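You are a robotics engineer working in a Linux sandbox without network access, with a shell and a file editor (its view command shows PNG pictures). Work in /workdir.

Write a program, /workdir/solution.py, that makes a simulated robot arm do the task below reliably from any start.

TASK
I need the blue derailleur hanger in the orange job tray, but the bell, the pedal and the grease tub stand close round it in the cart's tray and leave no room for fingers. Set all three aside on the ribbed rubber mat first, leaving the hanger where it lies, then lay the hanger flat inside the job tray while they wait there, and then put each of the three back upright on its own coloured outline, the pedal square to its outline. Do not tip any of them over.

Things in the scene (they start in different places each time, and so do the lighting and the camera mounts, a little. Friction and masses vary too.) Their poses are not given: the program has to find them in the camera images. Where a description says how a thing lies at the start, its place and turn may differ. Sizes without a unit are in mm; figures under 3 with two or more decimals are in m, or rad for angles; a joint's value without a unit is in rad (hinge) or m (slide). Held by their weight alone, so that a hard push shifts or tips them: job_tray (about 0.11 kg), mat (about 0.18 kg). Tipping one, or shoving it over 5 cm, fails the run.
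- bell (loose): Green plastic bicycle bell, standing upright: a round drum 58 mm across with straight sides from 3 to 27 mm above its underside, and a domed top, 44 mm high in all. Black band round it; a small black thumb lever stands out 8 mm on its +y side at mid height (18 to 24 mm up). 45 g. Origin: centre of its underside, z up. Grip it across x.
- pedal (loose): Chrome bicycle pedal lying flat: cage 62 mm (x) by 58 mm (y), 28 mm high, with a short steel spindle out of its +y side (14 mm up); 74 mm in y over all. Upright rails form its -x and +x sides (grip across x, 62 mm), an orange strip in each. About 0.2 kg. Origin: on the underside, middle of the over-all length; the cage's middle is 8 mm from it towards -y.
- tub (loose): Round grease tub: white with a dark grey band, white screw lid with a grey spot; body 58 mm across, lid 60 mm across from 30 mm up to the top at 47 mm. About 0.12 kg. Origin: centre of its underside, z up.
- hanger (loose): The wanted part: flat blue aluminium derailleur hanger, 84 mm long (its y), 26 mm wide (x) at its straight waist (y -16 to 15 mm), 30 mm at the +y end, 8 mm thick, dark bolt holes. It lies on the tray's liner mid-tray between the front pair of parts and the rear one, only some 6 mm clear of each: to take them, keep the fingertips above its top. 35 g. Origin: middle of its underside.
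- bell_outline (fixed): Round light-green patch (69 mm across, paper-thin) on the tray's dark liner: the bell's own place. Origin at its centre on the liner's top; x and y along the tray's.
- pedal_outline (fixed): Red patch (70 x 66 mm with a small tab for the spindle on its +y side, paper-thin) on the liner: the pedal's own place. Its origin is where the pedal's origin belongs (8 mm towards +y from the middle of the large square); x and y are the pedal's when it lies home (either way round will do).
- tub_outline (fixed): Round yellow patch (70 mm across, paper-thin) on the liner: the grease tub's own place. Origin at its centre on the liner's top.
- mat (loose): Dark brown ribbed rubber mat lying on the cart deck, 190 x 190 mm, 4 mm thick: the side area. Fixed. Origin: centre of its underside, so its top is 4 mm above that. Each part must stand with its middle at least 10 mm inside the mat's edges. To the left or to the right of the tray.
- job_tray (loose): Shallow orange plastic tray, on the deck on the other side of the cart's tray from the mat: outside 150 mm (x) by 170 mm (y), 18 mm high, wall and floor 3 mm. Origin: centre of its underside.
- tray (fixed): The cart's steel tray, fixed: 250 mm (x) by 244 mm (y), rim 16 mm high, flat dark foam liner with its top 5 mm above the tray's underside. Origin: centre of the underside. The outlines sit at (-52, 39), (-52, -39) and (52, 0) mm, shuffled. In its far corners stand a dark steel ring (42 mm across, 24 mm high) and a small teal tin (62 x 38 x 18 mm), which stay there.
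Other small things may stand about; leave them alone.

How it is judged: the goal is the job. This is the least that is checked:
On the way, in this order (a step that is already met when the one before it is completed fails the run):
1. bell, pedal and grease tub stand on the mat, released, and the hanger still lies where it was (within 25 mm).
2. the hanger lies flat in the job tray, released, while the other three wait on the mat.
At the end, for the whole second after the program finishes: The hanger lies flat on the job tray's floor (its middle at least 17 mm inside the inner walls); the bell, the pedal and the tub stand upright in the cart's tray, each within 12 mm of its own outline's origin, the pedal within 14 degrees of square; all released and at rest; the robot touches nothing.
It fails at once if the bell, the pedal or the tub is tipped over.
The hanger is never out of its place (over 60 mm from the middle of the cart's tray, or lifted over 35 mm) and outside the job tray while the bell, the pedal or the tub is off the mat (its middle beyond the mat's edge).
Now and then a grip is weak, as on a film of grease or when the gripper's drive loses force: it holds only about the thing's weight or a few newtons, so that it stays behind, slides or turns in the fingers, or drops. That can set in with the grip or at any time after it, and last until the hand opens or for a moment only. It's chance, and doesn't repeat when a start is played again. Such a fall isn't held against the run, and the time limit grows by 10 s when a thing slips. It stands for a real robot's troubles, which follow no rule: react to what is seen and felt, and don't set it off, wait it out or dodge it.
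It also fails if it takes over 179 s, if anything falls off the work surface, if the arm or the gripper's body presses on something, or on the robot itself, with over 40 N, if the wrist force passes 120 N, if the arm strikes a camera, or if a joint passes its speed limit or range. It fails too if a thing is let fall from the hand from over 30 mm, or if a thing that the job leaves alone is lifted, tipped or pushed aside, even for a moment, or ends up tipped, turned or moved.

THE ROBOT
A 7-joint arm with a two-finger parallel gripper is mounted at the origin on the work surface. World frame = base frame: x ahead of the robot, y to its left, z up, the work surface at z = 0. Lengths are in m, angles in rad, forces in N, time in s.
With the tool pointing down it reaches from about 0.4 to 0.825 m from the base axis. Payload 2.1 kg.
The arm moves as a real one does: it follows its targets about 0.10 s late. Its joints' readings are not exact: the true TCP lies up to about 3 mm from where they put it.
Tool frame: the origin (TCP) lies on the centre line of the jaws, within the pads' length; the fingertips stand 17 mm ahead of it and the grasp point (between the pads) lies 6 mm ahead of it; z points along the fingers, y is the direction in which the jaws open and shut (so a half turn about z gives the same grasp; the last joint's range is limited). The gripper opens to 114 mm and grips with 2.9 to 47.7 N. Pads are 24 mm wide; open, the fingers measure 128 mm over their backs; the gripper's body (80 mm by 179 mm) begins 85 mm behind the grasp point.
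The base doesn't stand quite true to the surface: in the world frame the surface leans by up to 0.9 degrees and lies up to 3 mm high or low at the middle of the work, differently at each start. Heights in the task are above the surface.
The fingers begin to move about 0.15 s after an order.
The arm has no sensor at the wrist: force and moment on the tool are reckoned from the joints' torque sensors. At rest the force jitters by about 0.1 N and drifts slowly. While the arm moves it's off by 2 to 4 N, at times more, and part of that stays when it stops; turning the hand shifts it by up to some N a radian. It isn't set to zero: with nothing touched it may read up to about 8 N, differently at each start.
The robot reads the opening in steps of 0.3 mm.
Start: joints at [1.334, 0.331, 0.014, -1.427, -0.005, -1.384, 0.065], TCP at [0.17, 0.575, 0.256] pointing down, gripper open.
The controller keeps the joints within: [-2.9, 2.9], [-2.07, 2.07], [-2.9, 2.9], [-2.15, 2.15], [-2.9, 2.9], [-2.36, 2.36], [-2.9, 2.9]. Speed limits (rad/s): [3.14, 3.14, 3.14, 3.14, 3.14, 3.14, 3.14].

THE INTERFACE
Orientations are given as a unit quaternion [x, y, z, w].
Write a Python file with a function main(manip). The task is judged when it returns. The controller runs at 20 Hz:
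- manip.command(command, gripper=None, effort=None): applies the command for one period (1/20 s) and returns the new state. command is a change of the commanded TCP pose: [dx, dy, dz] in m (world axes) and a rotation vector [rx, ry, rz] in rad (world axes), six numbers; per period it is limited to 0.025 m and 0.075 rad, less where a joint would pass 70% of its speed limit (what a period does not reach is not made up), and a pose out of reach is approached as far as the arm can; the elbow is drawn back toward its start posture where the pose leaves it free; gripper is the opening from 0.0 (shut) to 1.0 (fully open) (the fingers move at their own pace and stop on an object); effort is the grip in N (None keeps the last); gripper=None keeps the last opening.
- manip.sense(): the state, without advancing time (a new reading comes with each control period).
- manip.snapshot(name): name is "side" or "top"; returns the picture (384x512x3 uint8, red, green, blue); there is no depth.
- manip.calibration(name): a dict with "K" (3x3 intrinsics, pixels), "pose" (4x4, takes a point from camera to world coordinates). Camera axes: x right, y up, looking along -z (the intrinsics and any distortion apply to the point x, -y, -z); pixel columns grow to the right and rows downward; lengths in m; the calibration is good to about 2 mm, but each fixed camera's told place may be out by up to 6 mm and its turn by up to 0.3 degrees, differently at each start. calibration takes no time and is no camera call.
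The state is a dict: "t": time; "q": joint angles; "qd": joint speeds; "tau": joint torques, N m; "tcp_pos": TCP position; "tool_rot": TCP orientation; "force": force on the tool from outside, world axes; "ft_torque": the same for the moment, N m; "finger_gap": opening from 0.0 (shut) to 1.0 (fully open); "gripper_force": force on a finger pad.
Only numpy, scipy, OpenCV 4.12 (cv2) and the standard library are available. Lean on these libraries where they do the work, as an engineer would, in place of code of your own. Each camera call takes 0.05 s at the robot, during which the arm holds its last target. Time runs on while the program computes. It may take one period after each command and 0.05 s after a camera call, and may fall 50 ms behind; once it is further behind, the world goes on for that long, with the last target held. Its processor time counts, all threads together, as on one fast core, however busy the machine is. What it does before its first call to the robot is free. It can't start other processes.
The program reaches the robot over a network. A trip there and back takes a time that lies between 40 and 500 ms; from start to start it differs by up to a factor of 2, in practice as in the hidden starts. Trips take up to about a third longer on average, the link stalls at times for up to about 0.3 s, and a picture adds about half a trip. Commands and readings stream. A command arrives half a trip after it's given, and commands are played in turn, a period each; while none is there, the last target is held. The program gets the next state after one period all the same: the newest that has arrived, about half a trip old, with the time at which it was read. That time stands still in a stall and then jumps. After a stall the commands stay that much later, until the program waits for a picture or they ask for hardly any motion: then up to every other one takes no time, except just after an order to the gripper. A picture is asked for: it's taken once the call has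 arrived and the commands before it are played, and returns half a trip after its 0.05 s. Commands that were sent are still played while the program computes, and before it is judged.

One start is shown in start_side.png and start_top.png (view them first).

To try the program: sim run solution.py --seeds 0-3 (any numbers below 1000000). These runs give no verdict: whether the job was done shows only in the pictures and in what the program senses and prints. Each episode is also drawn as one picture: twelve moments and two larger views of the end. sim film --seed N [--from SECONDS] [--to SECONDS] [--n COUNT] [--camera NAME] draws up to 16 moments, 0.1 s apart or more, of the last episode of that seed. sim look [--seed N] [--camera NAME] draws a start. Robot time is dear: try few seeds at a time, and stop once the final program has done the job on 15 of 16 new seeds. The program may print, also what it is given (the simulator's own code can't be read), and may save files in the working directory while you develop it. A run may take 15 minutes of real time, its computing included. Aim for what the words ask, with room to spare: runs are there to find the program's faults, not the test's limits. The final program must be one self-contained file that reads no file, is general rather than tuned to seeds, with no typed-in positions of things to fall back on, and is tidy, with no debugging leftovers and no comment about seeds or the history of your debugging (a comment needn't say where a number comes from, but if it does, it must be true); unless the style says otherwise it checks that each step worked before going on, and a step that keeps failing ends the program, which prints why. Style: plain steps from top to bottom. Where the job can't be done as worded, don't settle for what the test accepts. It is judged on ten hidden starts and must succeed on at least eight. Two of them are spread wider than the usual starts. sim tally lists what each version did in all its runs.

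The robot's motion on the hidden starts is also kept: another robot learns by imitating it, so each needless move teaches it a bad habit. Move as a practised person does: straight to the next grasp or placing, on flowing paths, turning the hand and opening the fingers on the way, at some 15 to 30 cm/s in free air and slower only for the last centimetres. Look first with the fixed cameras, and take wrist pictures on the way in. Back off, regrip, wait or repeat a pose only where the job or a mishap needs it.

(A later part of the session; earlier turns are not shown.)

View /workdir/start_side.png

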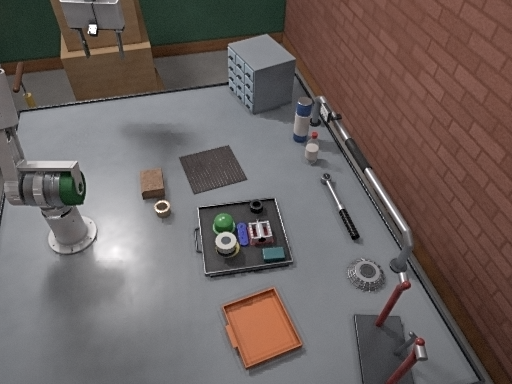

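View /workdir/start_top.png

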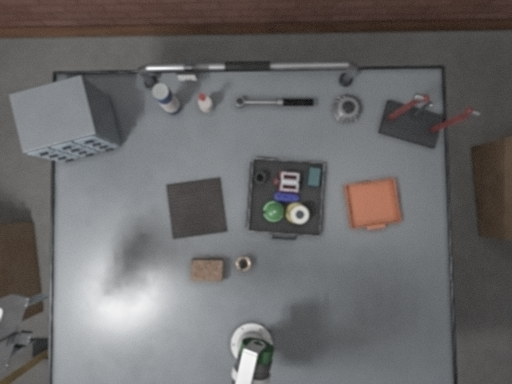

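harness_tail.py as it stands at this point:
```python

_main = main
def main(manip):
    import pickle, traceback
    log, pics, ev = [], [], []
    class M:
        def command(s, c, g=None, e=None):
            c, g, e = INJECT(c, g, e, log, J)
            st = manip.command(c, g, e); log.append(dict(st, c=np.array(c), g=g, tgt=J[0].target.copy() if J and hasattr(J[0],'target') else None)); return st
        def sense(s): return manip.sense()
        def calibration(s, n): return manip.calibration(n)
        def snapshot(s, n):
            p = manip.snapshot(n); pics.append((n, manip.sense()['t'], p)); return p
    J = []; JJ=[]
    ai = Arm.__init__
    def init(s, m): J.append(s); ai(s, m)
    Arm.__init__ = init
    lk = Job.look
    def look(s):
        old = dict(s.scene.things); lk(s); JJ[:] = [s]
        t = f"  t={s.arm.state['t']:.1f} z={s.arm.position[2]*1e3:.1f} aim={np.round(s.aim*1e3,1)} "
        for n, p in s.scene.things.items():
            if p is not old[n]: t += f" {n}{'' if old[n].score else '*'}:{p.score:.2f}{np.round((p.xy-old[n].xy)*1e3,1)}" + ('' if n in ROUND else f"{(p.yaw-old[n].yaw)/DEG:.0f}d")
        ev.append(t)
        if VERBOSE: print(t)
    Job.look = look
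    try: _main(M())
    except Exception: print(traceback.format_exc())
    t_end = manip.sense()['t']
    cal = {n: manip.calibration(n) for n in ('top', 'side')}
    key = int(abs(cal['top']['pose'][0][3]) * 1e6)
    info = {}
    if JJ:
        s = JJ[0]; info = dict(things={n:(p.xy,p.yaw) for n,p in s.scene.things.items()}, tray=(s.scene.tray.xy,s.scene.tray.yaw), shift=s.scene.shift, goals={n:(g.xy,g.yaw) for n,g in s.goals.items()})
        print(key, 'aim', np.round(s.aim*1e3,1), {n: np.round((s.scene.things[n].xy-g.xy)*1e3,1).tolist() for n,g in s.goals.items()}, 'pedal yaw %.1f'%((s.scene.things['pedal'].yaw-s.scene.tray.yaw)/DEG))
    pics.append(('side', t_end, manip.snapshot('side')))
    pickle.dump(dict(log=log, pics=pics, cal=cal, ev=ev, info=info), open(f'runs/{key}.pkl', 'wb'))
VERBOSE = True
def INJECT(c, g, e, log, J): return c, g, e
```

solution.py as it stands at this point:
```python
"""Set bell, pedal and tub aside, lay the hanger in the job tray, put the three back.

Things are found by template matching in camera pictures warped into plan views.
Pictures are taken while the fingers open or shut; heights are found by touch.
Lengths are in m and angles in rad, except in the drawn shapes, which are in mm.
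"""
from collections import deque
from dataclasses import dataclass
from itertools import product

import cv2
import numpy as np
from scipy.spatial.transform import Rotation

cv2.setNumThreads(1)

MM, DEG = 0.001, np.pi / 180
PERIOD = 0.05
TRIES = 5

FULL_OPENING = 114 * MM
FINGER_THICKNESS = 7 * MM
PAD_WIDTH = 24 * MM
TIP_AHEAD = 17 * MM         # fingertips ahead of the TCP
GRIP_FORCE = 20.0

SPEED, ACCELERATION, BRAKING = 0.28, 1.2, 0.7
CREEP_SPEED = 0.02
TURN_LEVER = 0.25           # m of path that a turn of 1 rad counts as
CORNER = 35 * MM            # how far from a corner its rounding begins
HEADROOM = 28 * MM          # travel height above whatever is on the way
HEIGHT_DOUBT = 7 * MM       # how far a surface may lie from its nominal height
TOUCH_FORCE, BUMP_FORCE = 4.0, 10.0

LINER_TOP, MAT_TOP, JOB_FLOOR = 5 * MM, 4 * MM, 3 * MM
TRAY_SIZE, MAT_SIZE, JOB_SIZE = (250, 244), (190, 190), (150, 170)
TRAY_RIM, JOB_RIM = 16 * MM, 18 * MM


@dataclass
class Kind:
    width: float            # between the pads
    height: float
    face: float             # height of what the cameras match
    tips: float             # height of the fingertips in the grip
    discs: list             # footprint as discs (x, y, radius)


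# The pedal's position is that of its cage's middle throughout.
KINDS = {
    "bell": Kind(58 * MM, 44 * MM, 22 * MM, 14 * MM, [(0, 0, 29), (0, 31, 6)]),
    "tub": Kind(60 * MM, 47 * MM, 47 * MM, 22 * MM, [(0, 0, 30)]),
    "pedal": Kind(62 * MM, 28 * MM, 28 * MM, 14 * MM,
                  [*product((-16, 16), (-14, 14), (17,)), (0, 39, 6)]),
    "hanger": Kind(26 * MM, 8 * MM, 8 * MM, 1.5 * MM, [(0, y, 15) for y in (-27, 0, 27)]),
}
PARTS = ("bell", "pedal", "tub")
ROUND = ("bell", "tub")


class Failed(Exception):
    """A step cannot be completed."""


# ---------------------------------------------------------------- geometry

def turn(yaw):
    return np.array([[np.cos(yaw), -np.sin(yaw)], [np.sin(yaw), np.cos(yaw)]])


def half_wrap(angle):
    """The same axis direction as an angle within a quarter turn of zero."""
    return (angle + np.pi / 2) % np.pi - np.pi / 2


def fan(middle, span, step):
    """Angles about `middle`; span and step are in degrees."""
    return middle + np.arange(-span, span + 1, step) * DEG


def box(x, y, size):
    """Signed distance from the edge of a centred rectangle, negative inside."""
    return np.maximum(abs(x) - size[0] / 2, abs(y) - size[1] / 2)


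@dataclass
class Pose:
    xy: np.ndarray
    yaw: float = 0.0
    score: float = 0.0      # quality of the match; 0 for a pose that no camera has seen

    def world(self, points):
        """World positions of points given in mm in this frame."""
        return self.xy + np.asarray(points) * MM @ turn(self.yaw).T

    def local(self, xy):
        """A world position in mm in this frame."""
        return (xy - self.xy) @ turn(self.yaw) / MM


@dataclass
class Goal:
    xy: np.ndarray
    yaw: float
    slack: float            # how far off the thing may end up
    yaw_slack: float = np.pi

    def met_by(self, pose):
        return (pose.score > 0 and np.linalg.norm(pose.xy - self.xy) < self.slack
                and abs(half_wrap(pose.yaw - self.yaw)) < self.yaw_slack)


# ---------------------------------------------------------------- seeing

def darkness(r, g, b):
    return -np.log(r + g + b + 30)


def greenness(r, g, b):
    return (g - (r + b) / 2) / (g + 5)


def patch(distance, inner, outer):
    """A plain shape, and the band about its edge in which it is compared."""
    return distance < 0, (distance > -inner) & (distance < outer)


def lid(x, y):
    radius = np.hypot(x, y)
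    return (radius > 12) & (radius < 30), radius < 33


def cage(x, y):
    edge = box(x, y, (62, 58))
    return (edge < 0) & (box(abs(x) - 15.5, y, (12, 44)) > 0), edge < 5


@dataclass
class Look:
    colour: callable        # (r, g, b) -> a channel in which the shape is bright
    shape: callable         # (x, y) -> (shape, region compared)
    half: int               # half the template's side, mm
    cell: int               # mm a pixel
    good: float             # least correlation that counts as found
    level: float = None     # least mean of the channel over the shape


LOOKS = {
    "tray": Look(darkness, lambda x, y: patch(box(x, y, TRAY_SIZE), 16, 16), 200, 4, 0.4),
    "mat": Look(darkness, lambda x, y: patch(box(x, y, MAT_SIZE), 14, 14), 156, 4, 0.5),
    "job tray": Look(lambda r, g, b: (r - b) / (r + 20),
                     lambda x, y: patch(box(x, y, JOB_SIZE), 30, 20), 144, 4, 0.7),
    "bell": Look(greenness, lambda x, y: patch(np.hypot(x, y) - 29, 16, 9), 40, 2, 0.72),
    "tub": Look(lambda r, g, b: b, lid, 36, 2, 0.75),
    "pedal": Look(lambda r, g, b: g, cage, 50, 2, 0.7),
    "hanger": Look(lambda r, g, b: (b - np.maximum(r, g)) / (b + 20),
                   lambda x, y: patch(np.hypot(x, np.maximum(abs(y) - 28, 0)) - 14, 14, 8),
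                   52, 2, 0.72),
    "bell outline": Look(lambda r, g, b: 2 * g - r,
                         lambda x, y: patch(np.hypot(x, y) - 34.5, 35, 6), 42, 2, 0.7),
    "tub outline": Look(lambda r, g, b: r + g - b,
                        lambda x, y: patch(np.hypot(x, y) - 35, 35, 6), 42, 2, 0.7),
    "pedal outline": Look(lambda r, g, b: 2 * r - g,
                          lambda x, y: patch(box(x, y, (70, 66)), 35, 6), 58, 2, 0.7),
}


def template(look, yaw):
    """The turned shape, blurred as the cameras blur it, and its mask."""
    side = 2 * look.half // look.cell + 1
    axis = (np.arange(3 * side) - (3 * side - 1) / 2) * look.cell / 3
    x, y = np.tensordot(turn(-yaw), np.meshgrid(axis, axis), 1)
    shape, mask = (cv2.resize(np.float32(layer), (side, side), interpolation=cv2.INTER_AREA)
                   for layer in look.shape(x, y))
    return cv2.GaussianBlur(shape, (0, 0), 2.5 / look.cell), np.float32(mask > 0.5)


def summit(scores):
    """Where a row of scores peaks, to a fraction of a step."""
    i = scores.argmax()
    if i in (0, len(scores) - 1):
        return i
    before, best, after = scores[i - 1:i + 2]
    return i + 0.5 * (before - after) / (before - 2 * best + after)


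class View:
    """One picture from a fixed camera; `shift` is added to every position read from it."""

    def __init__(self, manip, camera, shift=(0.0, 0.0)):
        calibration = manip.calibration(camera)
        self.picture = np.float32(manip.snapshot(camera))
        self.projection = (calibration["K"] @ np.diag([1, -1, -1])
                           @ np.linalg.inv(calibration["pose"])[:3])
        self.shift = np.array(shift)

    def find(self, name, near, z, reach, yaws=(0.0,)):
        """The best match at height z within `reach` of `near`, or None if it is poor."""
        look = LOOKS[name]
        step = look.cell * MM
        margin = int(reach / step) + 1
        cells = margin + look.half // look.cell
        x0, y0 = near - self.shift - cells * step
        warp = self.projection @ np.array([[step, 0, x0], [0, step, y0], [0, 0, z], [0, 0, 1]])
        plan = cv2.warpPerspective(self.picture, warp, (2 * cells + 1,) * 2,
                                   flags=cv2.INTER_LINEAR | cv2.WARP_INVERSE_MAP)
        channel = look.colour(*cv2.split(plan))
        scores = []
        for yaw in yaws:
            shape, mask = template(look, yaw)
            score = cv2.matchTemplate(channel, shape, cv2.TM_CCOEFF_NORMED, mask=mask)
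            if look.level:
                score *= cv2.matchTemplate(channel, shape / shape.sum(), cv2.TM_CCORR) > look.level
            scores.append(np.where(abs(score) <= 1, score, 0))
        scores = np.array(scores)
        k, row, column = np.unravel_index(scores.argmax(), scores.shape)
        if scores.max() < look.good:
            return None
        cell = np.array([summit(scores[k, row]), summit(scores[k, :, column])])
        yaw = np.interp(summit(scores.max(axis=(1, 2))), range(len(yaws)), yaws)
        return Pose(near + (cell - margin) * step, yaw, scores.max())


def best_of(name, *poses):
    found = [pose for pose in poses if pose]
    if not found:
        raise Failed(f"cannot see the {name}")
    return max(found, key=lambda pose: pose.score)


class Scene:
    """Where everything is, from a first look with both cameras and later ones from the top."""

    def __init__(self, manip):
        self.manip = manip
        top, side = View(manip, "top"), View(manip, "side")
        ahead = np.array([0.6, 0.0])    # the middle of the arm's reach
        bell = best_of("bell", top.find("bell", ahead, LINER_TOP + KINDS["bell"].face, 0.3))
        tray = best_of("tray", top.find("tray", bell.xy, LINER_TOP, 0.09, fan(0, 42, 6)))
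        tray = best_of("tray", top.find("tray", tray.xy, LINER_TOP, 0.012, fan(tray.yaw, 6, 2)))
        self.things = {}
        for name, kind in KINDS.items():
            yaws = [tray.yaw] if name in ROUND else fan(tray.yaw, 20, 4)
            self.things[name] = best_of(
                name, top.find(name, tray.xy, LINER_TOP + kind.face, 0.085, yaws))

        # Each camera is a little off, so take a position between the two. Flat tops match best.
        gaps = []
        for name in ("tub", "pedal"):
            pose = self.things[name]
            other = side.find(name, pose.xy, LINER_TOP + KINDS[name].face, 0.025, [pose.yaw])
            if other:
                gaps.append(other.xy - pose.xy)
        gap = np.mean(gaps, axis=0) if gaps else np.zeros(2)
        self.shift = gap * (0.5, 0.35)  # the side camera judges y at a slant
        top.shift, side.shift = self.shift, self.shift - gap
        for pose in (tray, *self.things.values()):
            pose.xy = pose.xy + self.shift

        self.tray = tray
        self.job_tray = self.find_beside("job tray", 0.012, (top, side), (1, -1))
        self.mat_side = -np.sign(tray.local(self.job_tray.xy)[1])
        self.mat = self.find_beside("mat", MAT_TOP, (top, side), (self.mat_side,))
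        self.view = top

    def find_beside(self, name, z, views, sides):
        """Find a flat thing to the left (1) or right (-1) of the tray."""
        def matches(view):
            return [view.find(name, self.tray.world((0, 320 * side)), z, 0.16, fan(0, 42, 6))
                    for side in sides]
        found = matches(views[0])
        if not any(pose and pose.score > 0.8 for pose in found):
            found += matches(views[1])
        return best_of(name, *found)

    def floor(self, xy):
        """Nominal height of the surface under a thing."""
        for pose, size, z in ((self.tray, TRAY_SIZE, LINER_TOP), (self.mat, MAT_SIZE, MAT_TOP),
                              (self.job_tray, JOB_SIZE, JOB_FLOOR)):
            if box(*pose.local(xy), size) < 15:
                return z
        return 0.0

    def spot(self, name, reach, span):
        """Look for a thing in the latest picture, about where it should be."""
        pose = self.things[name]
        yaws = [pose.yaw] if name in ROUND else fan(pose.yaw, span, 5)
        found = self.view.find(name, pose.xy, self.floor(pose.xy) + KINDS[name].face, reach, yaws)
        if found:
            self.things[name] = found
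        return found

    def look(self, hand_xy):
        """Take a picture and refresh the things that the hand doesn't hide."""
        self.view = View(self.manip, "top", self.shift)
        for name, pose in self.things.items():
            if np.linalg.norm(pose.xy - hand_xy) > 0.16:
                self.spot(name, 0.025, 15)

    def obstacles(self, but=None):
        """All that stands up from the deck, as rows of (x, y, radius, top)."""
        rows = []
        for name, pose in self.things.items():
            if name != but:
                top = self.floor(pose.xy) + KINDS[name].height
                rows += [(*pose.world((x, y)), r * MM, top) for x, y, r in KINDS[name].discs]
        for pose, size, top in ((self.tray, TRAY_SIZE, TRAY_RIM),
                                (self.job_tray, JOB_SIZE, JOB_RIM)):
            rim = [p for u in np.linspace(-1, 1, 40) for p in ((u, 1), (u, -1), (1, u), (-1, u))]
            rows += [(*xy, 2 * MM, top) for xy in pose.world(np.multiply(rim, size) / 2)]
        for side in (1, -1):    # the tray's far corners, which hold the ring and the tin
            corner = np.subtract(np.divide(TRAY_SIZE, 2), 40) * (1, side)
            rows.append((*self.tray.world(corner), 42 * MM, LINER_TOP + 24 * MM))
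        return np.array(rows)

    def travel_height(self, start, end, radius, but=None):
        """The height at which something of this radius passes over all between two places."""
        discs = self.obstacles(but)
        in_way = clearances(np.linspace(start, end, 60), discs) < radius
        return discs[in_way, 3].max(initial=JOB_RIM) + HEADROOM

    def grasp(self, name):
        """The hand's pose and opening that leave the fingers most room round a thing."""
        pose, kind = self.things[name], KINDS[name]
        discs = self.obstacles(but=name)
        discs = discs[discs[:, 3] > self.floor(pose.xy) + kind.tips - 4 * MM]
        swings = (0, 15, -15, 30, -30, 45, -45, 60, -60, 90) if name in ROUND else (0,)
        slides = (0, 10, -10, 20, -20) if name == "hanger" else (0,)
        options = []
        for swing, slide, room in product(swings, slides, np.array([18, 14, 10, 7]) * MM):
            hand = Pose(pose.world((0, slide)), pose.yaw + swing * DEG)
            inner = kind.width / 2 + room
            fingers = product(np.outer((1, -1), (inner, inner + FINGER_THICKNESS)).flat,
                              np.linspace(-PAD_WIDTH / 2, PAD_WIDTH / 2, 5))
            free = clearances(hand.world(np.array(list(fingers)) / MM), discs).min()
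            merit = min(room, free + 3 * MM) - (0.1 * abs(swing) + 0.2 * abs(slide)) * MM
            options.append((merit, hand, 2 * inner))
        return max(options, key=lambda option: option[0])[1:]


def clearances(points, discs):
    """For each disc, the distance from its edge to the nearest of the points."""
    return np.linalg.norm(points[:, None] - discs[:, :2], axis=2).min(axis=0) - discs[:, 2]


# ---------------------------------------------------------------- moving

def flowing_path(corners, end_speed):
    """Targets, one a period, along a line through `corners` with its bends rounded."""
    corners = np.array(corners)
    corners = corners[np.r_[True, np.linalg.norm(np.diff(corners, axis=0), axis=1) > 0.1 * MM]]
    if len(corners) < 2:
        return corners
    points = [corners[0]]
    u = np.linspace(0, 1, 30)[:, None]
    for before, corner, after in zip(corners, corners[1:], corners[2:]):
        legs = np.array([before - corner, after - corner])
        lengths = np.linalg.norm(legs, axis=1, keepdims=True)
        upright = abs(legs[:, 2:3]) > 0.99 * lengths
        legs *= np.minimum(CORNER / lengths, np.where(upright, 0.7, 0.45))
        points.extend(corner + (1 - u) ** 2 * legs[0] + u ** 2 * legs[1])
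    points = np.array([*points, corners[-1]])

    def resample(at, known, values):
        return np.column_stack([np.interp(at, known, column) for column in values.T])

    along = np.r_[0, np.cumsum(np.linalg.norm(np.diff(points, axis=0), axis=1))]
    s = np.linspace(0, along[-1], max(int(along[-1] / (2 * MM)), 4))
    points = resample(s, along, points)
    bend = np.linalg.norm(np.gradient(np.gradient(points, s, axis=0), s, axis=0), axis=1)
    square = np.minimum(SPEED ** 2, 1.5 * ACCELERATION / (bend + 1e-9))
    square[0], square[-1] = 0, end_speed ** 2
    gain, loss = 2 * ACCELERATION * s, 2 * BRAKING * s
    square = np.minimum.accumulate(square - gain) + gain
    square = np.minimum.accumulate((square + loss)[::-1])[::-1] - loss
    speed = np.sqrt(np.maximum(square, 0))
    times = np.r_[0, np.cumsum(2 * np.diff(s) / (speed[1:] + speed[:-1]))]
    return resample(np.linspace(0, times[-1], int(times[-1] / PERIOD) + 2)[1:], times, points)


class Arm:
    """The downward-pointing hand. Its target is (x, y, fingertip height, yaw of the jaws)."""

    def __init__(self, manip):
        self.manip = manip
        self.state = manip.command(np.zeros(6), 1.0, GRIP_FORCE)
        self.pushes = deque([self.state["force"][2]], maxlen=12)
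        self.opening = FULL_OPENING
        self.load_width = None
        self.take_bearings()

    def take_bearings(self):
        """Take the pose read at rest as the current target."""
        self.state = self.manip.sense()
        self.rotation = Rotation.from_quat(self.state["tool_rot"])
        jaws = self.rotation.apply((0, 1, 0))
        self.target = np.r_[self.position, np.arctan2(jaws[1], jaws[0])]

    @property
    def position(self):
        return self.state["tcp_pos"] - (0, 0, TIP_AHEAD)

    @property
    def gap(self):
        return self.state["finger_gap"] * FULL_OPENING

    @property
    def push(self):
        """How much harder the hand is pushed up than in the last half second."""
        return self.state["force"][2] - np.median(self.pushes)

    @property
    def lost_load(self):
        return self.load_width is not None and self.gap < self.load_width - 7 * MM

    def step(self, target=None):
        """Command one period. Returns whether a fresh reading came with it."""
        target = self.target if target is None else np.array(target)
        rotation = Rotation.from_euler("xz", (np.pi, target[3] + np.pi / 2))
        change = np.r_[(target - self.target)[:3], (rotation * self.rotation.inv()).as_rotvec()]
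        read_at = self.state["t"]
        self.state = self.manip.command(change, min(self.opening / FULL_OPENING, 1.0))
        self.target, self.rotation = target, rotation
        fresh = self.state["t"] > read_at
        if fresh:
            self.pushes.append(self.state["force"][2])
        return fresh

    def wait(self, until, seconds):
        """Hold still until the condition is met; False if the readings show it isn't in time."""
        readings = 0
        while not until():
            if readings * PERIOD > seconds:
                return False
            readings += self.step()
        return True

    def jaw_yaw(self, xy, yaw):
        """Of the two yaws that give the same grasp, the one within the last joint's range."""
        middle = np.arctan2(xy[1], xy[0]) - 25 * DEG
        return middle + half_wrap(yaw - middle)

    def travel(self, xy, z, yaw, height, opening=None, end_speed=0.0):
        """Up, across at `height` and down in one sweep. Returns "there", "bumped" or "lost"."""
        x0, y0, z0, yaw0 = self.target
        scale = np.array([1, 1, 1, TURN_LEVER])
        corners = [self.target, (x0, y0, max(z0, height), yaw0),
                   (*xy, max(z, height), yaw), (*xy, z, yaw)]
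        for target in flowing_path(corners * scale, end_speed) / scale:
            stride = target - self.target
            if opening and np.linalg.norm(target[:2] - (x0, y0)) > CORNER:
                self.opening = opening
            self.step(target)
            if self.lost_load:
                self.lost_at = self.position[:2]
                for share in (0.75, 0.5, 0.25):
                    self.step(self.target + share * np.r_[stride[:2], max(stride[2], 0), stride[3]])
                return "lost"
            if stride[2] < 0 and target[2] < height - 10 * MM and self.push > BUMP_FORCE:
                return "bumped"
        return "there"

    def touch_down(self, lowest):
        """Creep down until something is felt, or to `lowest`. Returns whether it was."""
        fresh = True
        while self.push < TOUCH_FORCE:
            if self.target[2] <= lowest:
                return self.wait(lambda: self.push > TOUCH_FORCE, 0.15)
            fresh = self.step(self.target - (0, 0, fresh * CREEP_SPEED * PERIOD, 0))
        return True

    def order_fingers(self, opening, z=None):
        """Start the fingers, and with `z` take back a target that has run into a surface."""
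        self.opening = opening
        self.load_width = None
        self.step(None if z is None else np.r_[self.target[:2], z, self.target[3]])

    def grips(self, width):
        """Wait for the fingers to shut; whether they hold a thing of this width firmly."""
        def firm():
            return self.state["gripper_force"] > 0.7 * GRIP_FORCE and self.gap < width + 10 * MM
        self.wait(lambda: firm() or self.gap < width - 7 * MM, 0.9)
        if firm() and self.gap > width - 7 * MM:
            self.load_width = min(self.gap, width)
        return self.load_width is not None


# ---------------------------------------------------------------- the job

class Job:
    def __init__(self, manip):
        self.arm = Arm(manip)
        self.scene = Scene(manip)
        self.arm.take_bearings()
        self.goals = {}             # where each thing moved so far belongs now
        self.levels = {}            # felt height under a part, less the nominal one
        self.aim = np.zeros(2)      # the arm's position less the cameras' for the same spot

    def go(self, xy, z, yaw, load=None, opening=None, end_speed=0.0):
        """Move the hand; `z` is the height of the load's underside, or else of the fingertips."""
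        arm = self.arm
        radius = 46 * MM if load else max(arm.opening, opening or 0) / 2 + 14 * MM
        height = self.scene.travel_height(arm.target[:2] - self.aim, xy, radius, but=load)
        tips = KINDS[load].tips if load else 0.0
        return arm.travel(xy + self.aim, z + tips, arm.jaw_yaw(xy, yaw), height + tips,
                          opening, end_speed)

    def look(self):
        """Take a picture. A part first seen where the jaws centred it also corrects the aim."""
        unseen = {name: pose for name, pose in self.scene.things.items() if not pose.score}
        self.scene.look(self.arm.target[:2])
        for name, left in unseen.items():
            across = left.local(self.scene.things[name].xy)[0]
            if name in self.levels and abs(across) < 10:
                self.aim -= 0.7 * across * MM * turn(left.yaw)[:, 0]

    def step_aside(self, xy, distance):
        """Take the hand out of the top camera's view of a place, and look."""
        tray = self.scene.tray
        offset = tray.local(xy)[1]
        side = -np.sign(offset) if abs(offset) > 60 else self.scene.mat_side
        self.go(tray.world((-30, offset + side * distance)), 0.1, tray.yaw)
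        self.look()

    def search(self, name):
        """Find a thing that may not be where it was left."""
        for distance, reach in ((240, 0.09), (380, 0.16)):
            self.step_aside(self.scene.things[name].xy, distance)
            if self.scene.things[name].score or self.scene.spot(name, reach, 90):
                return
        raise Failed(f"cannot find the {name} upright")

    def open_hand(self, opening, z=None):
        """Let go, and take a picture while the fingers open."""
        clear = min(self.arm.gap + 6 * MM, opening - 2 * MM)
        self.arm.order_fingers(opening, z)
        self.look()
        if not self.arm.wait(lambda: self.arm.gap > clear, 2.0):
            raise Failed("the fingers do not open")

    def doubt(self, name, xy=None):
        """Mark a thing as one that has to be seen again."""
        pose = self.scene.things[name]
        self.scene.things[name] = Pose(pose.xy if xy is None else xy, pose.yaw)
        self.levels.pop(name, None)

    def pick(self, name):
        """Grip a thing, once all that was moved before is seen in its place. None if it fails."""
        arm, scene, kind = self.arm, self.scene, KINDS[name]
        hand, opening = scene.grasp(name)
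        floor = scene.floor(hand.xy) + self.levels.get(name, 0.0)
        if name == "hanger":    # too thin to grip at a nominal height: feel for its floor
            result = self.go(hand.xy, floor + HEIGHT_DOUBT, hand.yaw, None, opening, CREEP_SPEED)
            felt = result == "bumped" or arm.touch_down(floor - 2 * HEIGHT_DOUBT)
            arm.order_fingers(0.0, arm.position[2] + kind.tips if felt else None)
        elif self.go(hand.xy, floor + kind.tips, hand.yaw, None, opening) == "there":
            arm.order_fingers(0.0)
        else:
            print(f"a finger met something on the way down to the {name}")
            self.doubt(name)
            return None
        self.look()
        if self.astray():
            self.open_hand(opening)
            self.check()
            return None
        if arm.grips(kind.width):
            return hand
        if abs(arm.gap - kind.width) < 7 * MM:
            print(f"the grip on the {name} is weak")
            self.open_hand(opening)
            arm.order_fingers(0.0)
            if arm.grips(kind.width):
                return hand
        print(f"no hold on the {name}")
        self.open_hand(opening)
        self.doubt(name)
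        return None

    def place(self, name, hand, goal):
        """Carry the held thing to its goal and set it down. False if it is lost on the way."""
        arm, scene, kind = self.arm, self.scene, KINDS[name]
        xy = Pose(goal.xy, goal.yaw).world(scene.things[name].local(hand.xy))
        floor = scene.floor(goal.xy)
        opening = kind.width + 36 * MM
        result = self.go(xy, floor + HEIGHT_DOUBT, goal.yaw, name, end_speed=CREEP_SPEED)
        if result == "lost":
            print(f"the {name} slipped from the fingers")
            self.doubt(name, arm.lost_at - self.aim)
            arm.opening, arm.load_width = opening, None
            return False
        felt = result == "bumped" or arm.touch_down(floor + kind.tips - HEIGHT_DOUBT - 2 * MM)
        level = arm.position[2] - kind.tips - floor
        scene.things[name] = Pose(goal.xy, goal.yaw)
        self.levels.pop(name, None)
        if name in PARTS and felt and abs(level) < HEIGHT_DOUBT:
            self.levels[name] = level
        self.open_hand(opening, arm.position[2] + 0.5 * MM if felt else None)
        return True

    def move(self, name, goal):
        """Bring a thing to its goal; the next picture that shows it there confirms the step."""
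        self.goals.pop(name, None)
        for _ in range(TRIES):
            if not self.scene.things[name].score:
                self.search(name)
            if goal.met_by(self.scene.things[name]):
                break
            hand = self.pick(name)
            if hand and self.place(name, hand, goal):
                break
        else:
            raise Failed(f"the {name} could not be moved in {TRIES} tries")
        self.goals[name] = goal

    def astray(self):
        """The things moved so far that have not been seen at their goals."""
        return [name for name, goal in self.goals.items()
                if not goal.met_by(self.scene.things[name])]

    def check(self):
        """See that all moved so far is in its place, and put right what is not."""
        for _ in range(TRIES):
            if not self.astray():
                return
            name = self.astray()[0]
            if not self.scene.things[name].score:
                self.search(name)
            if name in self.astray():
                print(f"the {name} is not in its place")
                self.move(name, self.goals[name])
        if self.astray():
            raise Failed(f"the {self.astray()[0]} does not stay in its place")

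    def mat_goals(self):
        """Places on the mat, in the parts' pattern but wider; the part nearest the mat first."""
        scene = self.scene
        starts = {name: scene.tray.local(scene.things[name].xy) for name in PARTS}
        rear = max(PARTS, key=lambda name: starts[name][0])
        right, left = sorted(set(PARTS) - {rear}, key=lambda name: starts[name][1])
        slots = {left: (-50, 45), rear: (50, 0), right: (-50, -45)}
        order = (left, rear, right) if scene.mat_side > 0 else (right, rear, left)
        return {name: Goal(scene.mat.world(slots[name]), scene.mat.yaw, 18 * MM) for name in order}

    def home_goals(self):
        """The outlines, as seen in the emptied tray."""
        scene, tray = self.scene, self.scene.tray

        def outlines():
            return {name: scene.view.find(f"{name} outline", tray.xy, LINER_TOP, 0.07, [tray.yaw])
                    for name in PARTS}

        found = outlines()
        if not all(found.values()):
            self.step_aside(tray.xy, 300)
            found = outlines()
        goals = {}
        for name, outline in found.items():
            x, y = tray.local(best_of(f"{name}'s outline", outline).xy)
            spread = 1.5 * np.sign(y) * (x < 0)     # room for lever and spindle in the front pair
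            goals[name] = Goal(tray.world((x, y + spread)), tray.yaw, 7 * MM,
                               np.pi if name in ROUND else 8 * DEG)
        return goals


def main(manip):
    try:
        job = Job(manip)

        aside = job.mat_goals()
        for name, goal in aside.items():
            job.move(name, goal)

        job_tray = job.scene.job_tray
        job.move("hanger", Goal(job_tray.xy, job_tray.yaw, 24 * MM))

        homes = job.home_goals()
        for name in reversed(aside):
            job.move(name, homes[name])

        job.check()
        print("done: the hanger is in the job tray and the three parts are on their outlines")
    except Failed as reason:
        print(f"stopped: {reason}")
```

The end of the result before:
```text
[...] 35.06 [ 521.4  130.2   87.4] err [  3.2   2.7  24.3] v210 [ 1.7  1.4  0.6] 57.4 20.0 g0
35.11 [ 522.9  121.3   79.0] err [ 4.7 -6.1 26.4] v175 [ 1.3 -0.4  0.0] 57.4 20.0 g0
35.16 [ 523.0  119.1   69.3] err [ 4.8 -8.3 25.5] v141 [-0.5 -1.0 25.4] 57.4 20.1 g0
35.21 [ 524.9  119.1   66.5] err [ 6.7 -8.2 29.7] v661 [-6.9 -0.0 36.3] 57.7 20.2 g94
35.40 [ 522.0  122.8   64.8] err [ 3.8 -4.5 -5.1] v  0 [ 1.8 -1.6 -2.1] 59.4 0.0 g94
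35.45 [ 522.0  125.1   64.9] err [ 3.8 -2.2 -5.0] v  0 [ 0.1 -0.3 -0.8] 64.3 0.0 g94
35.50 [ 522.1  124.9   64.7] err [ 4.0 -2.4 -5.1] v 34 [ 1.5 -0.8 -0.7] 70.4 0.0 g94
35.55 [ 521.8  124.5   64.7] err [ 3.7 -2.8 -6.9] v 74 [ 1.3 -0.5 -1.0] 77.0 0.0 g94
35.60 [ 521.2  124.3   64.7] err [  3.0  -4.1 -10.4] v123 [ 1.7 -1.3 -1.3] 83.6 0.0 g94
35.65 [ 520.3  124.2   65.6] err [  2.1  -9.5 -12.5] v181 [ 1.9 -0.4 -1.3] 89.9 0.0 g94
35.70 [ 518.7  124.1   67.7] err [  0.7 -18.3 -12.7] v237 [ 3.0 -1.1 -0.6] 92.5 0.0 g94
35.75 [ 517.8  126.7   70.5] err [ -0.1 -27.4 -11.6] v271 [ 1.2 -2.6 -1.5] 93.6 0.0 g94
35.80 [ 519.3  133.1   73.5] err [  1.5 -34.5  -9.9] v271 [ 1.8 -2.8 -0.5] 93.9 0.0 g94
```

```bash
cd /workdir; cat > off.py <<'E'
import pickle,glob,numpy as np,cv2,importlib
import solution as S
np.set_printoptions(precision=2,suppress=True,linewidth=200)
class Fake:
    def __init__(s,cal,pics):s.cal=cal;s.pics=pics
    def calibration(s,n):return s.cal[n]
    def snapshot(s,n):return s.pics[n]
def view(R,i):
    n,t,p=R['pics'][i];return S.View(Fake(R['cal'],{n:p}),n,R['info']['shift'])
def rgb(v,xy,z,r=.022):
    g=np.random.RandomState(0).uniform(-r,r,(300,2));g=g[np.hypot(*g.T)<r]
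    u=np.c_[xy-v.shift+g,[z]*len(g),[1]*len(g)]@v.projection.T;u=np.int32(u[:,:2]/u[:,2:]+.5);return v.picture[u[:,1],u[:,0]].mean(0)
E
cat > t2.py <<'E'
from off import *
for f in glob.glob('runs/*.pkl'):
    R=pickle.load(open(f,'rb'));v=view(R,9);tr=S.Pose(*R['info']['tray'])
    for s in((-52,39),(-52,-39),(52,0)):
        c=rgb(v,tr.world(s),.005);print(f,c,S.greenness(*c))
for f in sorted(glob.glob('data/s*.pkl')):
    d=pickle.load(open(f,'rb'));m=Fake({n:d[n+'_cal'] for n in('top','side')},d);sc=S.Scene(m)
    c=rgb(sc.view,sc.things['bell'].xy,.03,.027);print(c,'%.2f'%S.greenness(*c),sc.shift*1e3,'%.2f %.2f %.2f'%(sc.tray.score,sc.mat.score,sc.job_tray.score),sc.mat.xy,sc.job_tray.xy)
E
python3 t2.py
```

```text
runs/460973.pkl [160.96 218.85 166.26] 0.24677086
runs/460973.pkl [215.44 205.53 136.21] 0.14108258
runs/460973.pkl [194.12 101.1  105.51] -0.45910498
runs/447366.pkl [171.04  91.07  95.54] -0.4394487
runs/447366.pkl [135.   186.12 140.51] 0.25304833
runs/447366.pkl [155.61 147.42  97.82] 0.13585022
[ 84.8  118.87  87.97] 0.26 [-2.39 -1.2 ] 0.85 0.95 0.91 [ 0.48 -0.33] [0.44 0.3 ]
[ 90.   127.19  92.67] 0.27 [ 0.91 -4.67] 0.76 0.93 0.93 [0.54 0.37] [ 0.53 -0.23]
[ 83.87 116.19  85.32] 0.26 [2.24 0.71] 0.77 0.82 0.93 [0.54 0.37] [ 0.52 -0.25]
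[ 90.65 127.19  94.07] 0.26 [ 1.   -1.03] 0.63 0.97 0.90 [ 0.57 -0.19] [0.56 0.42]
[ 92.28 128.58  95.41] 0.26 [-0.   -1.48] 0.76 0.94 0.93 [ 0.46 -0.32] [0.5  0.29]
[ 95.43 131.49  97.63] 0.26 [-0.29  0.15] 0.79 0.93 0.94 [0.55 0.23] [ 0.52 -0.37]
[ 92.24 125.41  93.8 ] 0.25 [1.59 2.99] 0.74 0.97 0.92 [0.5 0.4] [ 0.5  -0.21]
[ 93.49 129.37  96.48] 0.26 [-1.45  1.73] 0.71 0.90 0.93 [0.45 0.39] [ 0.42 -0.23]
[ 96.05 133.2   97.19] 0.26 [-0.55 -2.12] 0.76 0.94 0.92 [0.52 0.29] [ 0.5  -0.33]
[ 92.05 128.87  94.35] 0.27 [-6.04 -1.15] 0.77 0.96 0.93 [ 0.48 -0.26] [0.48 0.37]
[ 91.97 124.95  93.77] 0.25 [1.28 2.43] 0.76 0.97 0.91 [ 0.53 -0.25] [0.51 0.36]
[ 94.25 130.97  95.98] 0.26 [ 3.49 -0.02] 0.78 0.93 0.93 [0.53 0.31] [ 0.53 -0.32]
[ 82.93 115.26  85.36] 0.26 [-1.59 -1.39] 0.77 0.95 0.93 [ 0.54 -0.23] [0.51 0.38]
[ 89.32 121.46  91.78] 0.24 [-4.32 -2.64] 0.81 0.91 0.93 [0.47 0.32] [ 0.47 -0.29]
[ 85.95 120.57  87.65] 0.27 [-1.34 -3.53] 0.73 0.92 0.93 [ 0.47 -0.33] [0.43 0.29]
[ 90.6  124.13  93.25] 0.25 [-0.78 -1.83] 0.72 0.92 0.92 [ 0.42 -0.28] [0.48 0.32]
[ 85.17 119.66  87.74] 0.27 [3.85 0.34] 0.76 0.93 0.89 [0.47 0.27] [ 0.46 -0.34]
[ 88.69 120.67  91.4 ] 0.24 [ 2.72 -2.24] 0.86 0.94 0.94 [ 0.52 -0.43] [0.53 0.18]
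[ 88.54 123.16  91.19] 0.26 [-0.84  1.86] 0.68 0.92 0.94 [0.42 0.39] [ 0.47 -0.23]
[ 86.89 118.43  89.17] 0.25 [-1.33 -2.38] 0.69 0.97 0.89 [0.48 0.21] [ 0.43 -0.4 ]
[ 91.72 126.25  93.91] 0.25 [-0.37  0.07] 0.78 0.97 0.92 [0.53 0.21] [ 0.56 -0.41]
[ 99.58 132.62 100.52] 0.24 [-5.27 -3.14] 0.76 0.95 0.91 [0.46 0.26] [ 0.47 -0.36]
[ 82.1  114.5   84.14] 0.26 [0.81 0.32] 0.77 0.95 0.92 [ 0.56 -0.31] [0.58 0.31]
[ 91.34 126.79  94.15] 0.26 [-3.34  0.27] 0.67 0.96 0.92 [0.45 0.27] [ 0.49 -0.35]
```

```bash
cd /workdir; python3 - <<'E'
s=open('solution.py').read()
def rep(a,b):
    global s
    assert s.count(a)==1,a
    s=s.replace(a,b)
rep('''    level: float = None     # least mean of the channel over the shape
''','''    tint: callable = None   # (r, g, b) -> whether the shape's mean colour is the right one
''')
rep('''    "bell": Look(greenness, lambda x, y: patch(np.hypot(x, y) - 29, 16, 9), 40, 2, 0.72),
''','''    "bell": Look(greenness, lambda x, y: patch(np.hypot(x, y) - 29, 16, 9), 40, 2, 0.72,
                 lambda r, g, b: (g > 1.12 * np.maximum(r, b)) & (g < 145)),
''')
rep('''np.hypot(x, y) - 34.5, 35, 6), 42, 2, 0.7),''','''np.hypot(x, y) - 34.5, 35, 6), 42, 2, 0.7,
                         lambda r, g, b: g > 1.12 * np.maximum(r, b)),''')
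rep('''np.hypot(x, y) - 35, 35, 6), 42, 2, 0.7),''','''np.hypot(x, y) - 35, 35, 6), 42, 2, 0.7,
                        lambda r, g, b: np.minimum(r, g) > 1.18 * b),''')
rep('''(70, 66)), 35, 6), 58, 2, 0.7),''','''(70, 66)), 35, 6), 58, 2, 0.7,
                          lambda r, g, b: r > 1.3 * np.maximum(g, b)),''')
rep('''            if look.level:
                score *= cv2.matchTemplate(channel, shape / shape.sum(), cv2.TM_CCORR) > look.level
''','''            if look.tint:
                score *= look.tint(*(cv2.matchTemplate(layer, shape / shape.sum(), cv2.TM_CCORR)
                                     for layer in layers))
''')
rep('''        channel = look.colour(*cv2.split(plan))
''','''        layers = cv2.split(plan)
        channel = look.colour(*layers)
''')
rep('''        self.picture = np.float32(manip.snapshot(camera))
''','''        picture = np.float32(manip.snapshot(camera))
        self.picture = picture * np.float32(110 / np.median(picture[::4, ::4]))    # even exposure
''')
rep('''GRIP_FORCE = 20.0
''','''GRIP_FORCE = 20.0
START_TCP = (0.17, 0.575, 0.256)
''')
rep("CORNER = 35 * MM ","CORNER = 40 * MM ")
rep("1.5 * ACCELERATION / (bend","ACCELERATION / (bend")
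rep('''        self.state = manip.command(np.zeros(6), 1.0, GRIP_FORCE)
''','''        self.state = manip.sense()
''')
rep('''        self.take_bearings()

    def take_bearings(self):
        """Take the pose read at rest as the current target."""
        self.state = self.manip.sense()
        self.rotation = Rotation.from_quat(self.state["tool_rot"])
        jaws = self.rotation.apply((0, 1, 0))
        self.target = np.r_[self.position, np.arctan2(jaws[1], jaws[0])]
''','''        jaws = Rotation.from_quat(self.state["tool_rot"]).apply((0, 1, 0))
        self.target = np.r_[np.subtract(START_TCP, (0, 0, TIP_AHEAD)), np.arctan2(jaws[1], jaws[0])]
''')
rep('''        rotation = Rotation.from_euler("xz", (np.pi, target[3] + np.pi / 2))
        change = np.r_[(target - self.target)[:3], (rotation * self.rotation.inv()).as_rotvec()]
''','''        change = np.insert(target - self.target, 3, (0, 0))
''')
rep("min(self.opening / FULL_OPENING, 1.0))","self.opening / FULL_OPENING, GRIP_FORCE)")
rep("self.target, self.rotation = target, rotation","self.target = target")
rep("        self.arm.take_bearings()\n","")
rep('''        self.aim = np.zeros(2)      # the arm's position less the cameras' for the same spot
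''','''        self.aims = np.zeros((2, 2))    # arm's position less cameras', off the mat and on it

    def on_mat(self, xy):
        return box(*self.scene.mat.local(xy), MAT_SIZE) < 0

    def aim(self, xy):
        """Where the arm has to go to reach a place that the cameras saw."""
        return xy + self.aims[int(self.on_mat(xy))]
''')
rep("arm.target[:2] - self.aim, xy","arm.target[:2], xy")
rep("arm.travel(xy + self.aim,","arm.travel(self.aim(xy),")
rep("arm.lost_at - self.aim","arm.lost_at")
rep('''        """Take a picture. A part first seen where the jaws centred it also corrects the aim."""''','''        """Take a picture. A part first seen after it was set down also corrects the aim."""''')
rep('''            across = left.local(self.scene.things[name].xy)[0]
            if name in self.levels and abs(across) < 10:
                self.aim -= 0.7 * across * MM * turn(left.yaw)[:, 0]
''','''            miss = left.xy - self.scene.things[name].xy
            if name in self.levels and np.linalg.norm(miss) < 10 * MM:
                jaws = turn(left.yaw)[:, 0]     # the jaws centre a part only along this line
                self.aims[0] += 0.4 * (miss @ jaws) * jaws
                self.aims[1] += 0.6 * miss * self.on_mat(left.xy)
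''')
rep('''        if result == "lost":
''','''        if result == "bumped" and arm.position[2] > floor + 2 * kind.tips + 15 * MM:
            print(f"the {name} met something on the way down")
            result = self.go(xy, floor + HEIGHT_DOUBT, goal.yaw, name, end_speed=CREEP_SPEED)
            if result == "bumped" and arm.position[2] > floor + 2 * kind.tips + 15 * MM:
                raise Failed(f"the place for the {name} is blocked")
        if result == "lost":
''')
open('solution.py','w').write(s)
E
sed -i 's/s.aim\*1e3,1)/s.aims.ravel()*1e3,1)/g' harness_tail.py
cat > t2.py <<'E'
from off import *
import copy
for f in glob.glob('runs/*.pkl'):
    R=pickle.load(open(f,'rb'));tr=S.Pose(*R['info']['tray'])
    v=view(R,9)
    for n in S.PARTS:
        p=v.find(n+' outline',tr.xy,.005,.07,[tr.yaw]);print(n,tr.local(p.xy),'%.2f'%p.score,rgb(v,p.xy,.005))
        L=S.LOOKS[n];S.LOOKS[n]=copy.copy(L);S.LOOKS[n].good=0
        print('  part on bare outlines',v.find(n,tr.xy,.03,.12,S.fan(0,90,5) if n=='pedal' else [0]).score);S.LOOKS[n].tint=None
        print('  no tint',v.find(n,tr.xy,.03,.12,[0]).score);S.LOOKS[n]=L
for f in sorted(glob.glob('data/s*.pkl')):
    d=pickle.load(open(f,'rb'));m=Fake({n:d[n+'_cal'] for n in('top','side')},d);sc=S.Scene(m)
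    c=rgb(sc.view,sc.things['bell'].xy,.03,.029);print(c,end='')
E
python3 t2.py
```

```text
bell [-53.38  40.24] 0.99 [162.24 220.69 167.61]
  part on bare outlines 0.20771468
  no tint 0.89749426
pedal [50.27 -5.73] 0.93 [195.75 101.94 106.28]
  part on bare outlines 0.58179927
  no tint 0.45129767
tub [-53.1  -37.56] 0.98 [217.74 207.75 137.77]
  part on bare outlines 0.5904468
  no tint 0.5904468
bell [-54.36 -38.87] 0.98 [147.18 203.07 153.29]
  part on bare outlines 0.353732
  no tint 0.9590316
pedal [-54.54  33.65] 0.93 [186.72  99.43 104.17]
  part on bare outlines 0.4880114
  no tint 0.37158117
tub [50.37  0.29] 0.99 [169.54 160.6  106.5 ]
  part on bare outlines 0.5401087
  no tint 0.5401087
[ 92.49 128.95  95.99][ 87.83 123.27  90.43][ 87.75 121.04  89.35][ 93.35 130.18  97.  ][ 97.83 135.22 101.06][ 99.53 136.23 101.88][ 92.2  124.7   93.81][ 88.33 121.36  91.18][101.84 140.22 102.91][101.74 141.14 104.24][ 91.56 123.49  93.38][ 94.39 130.57  96.16][ 82.64 114.42  85.12][ 97.35 131.6  100.03][ 90.77 126.08  92.55][ 95.51 129.88  98.23][ 89.47 124.95  92.18][ 90.38 122.39  93.2 ][ 93.13 128.91  95.96][ 94.66 128.38  97.19][ 97.4  133.43  99.79][ 98.18 129.78  99.14][ 83.52 115.52  85.57][ 93.65 129.05  96.51]
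```

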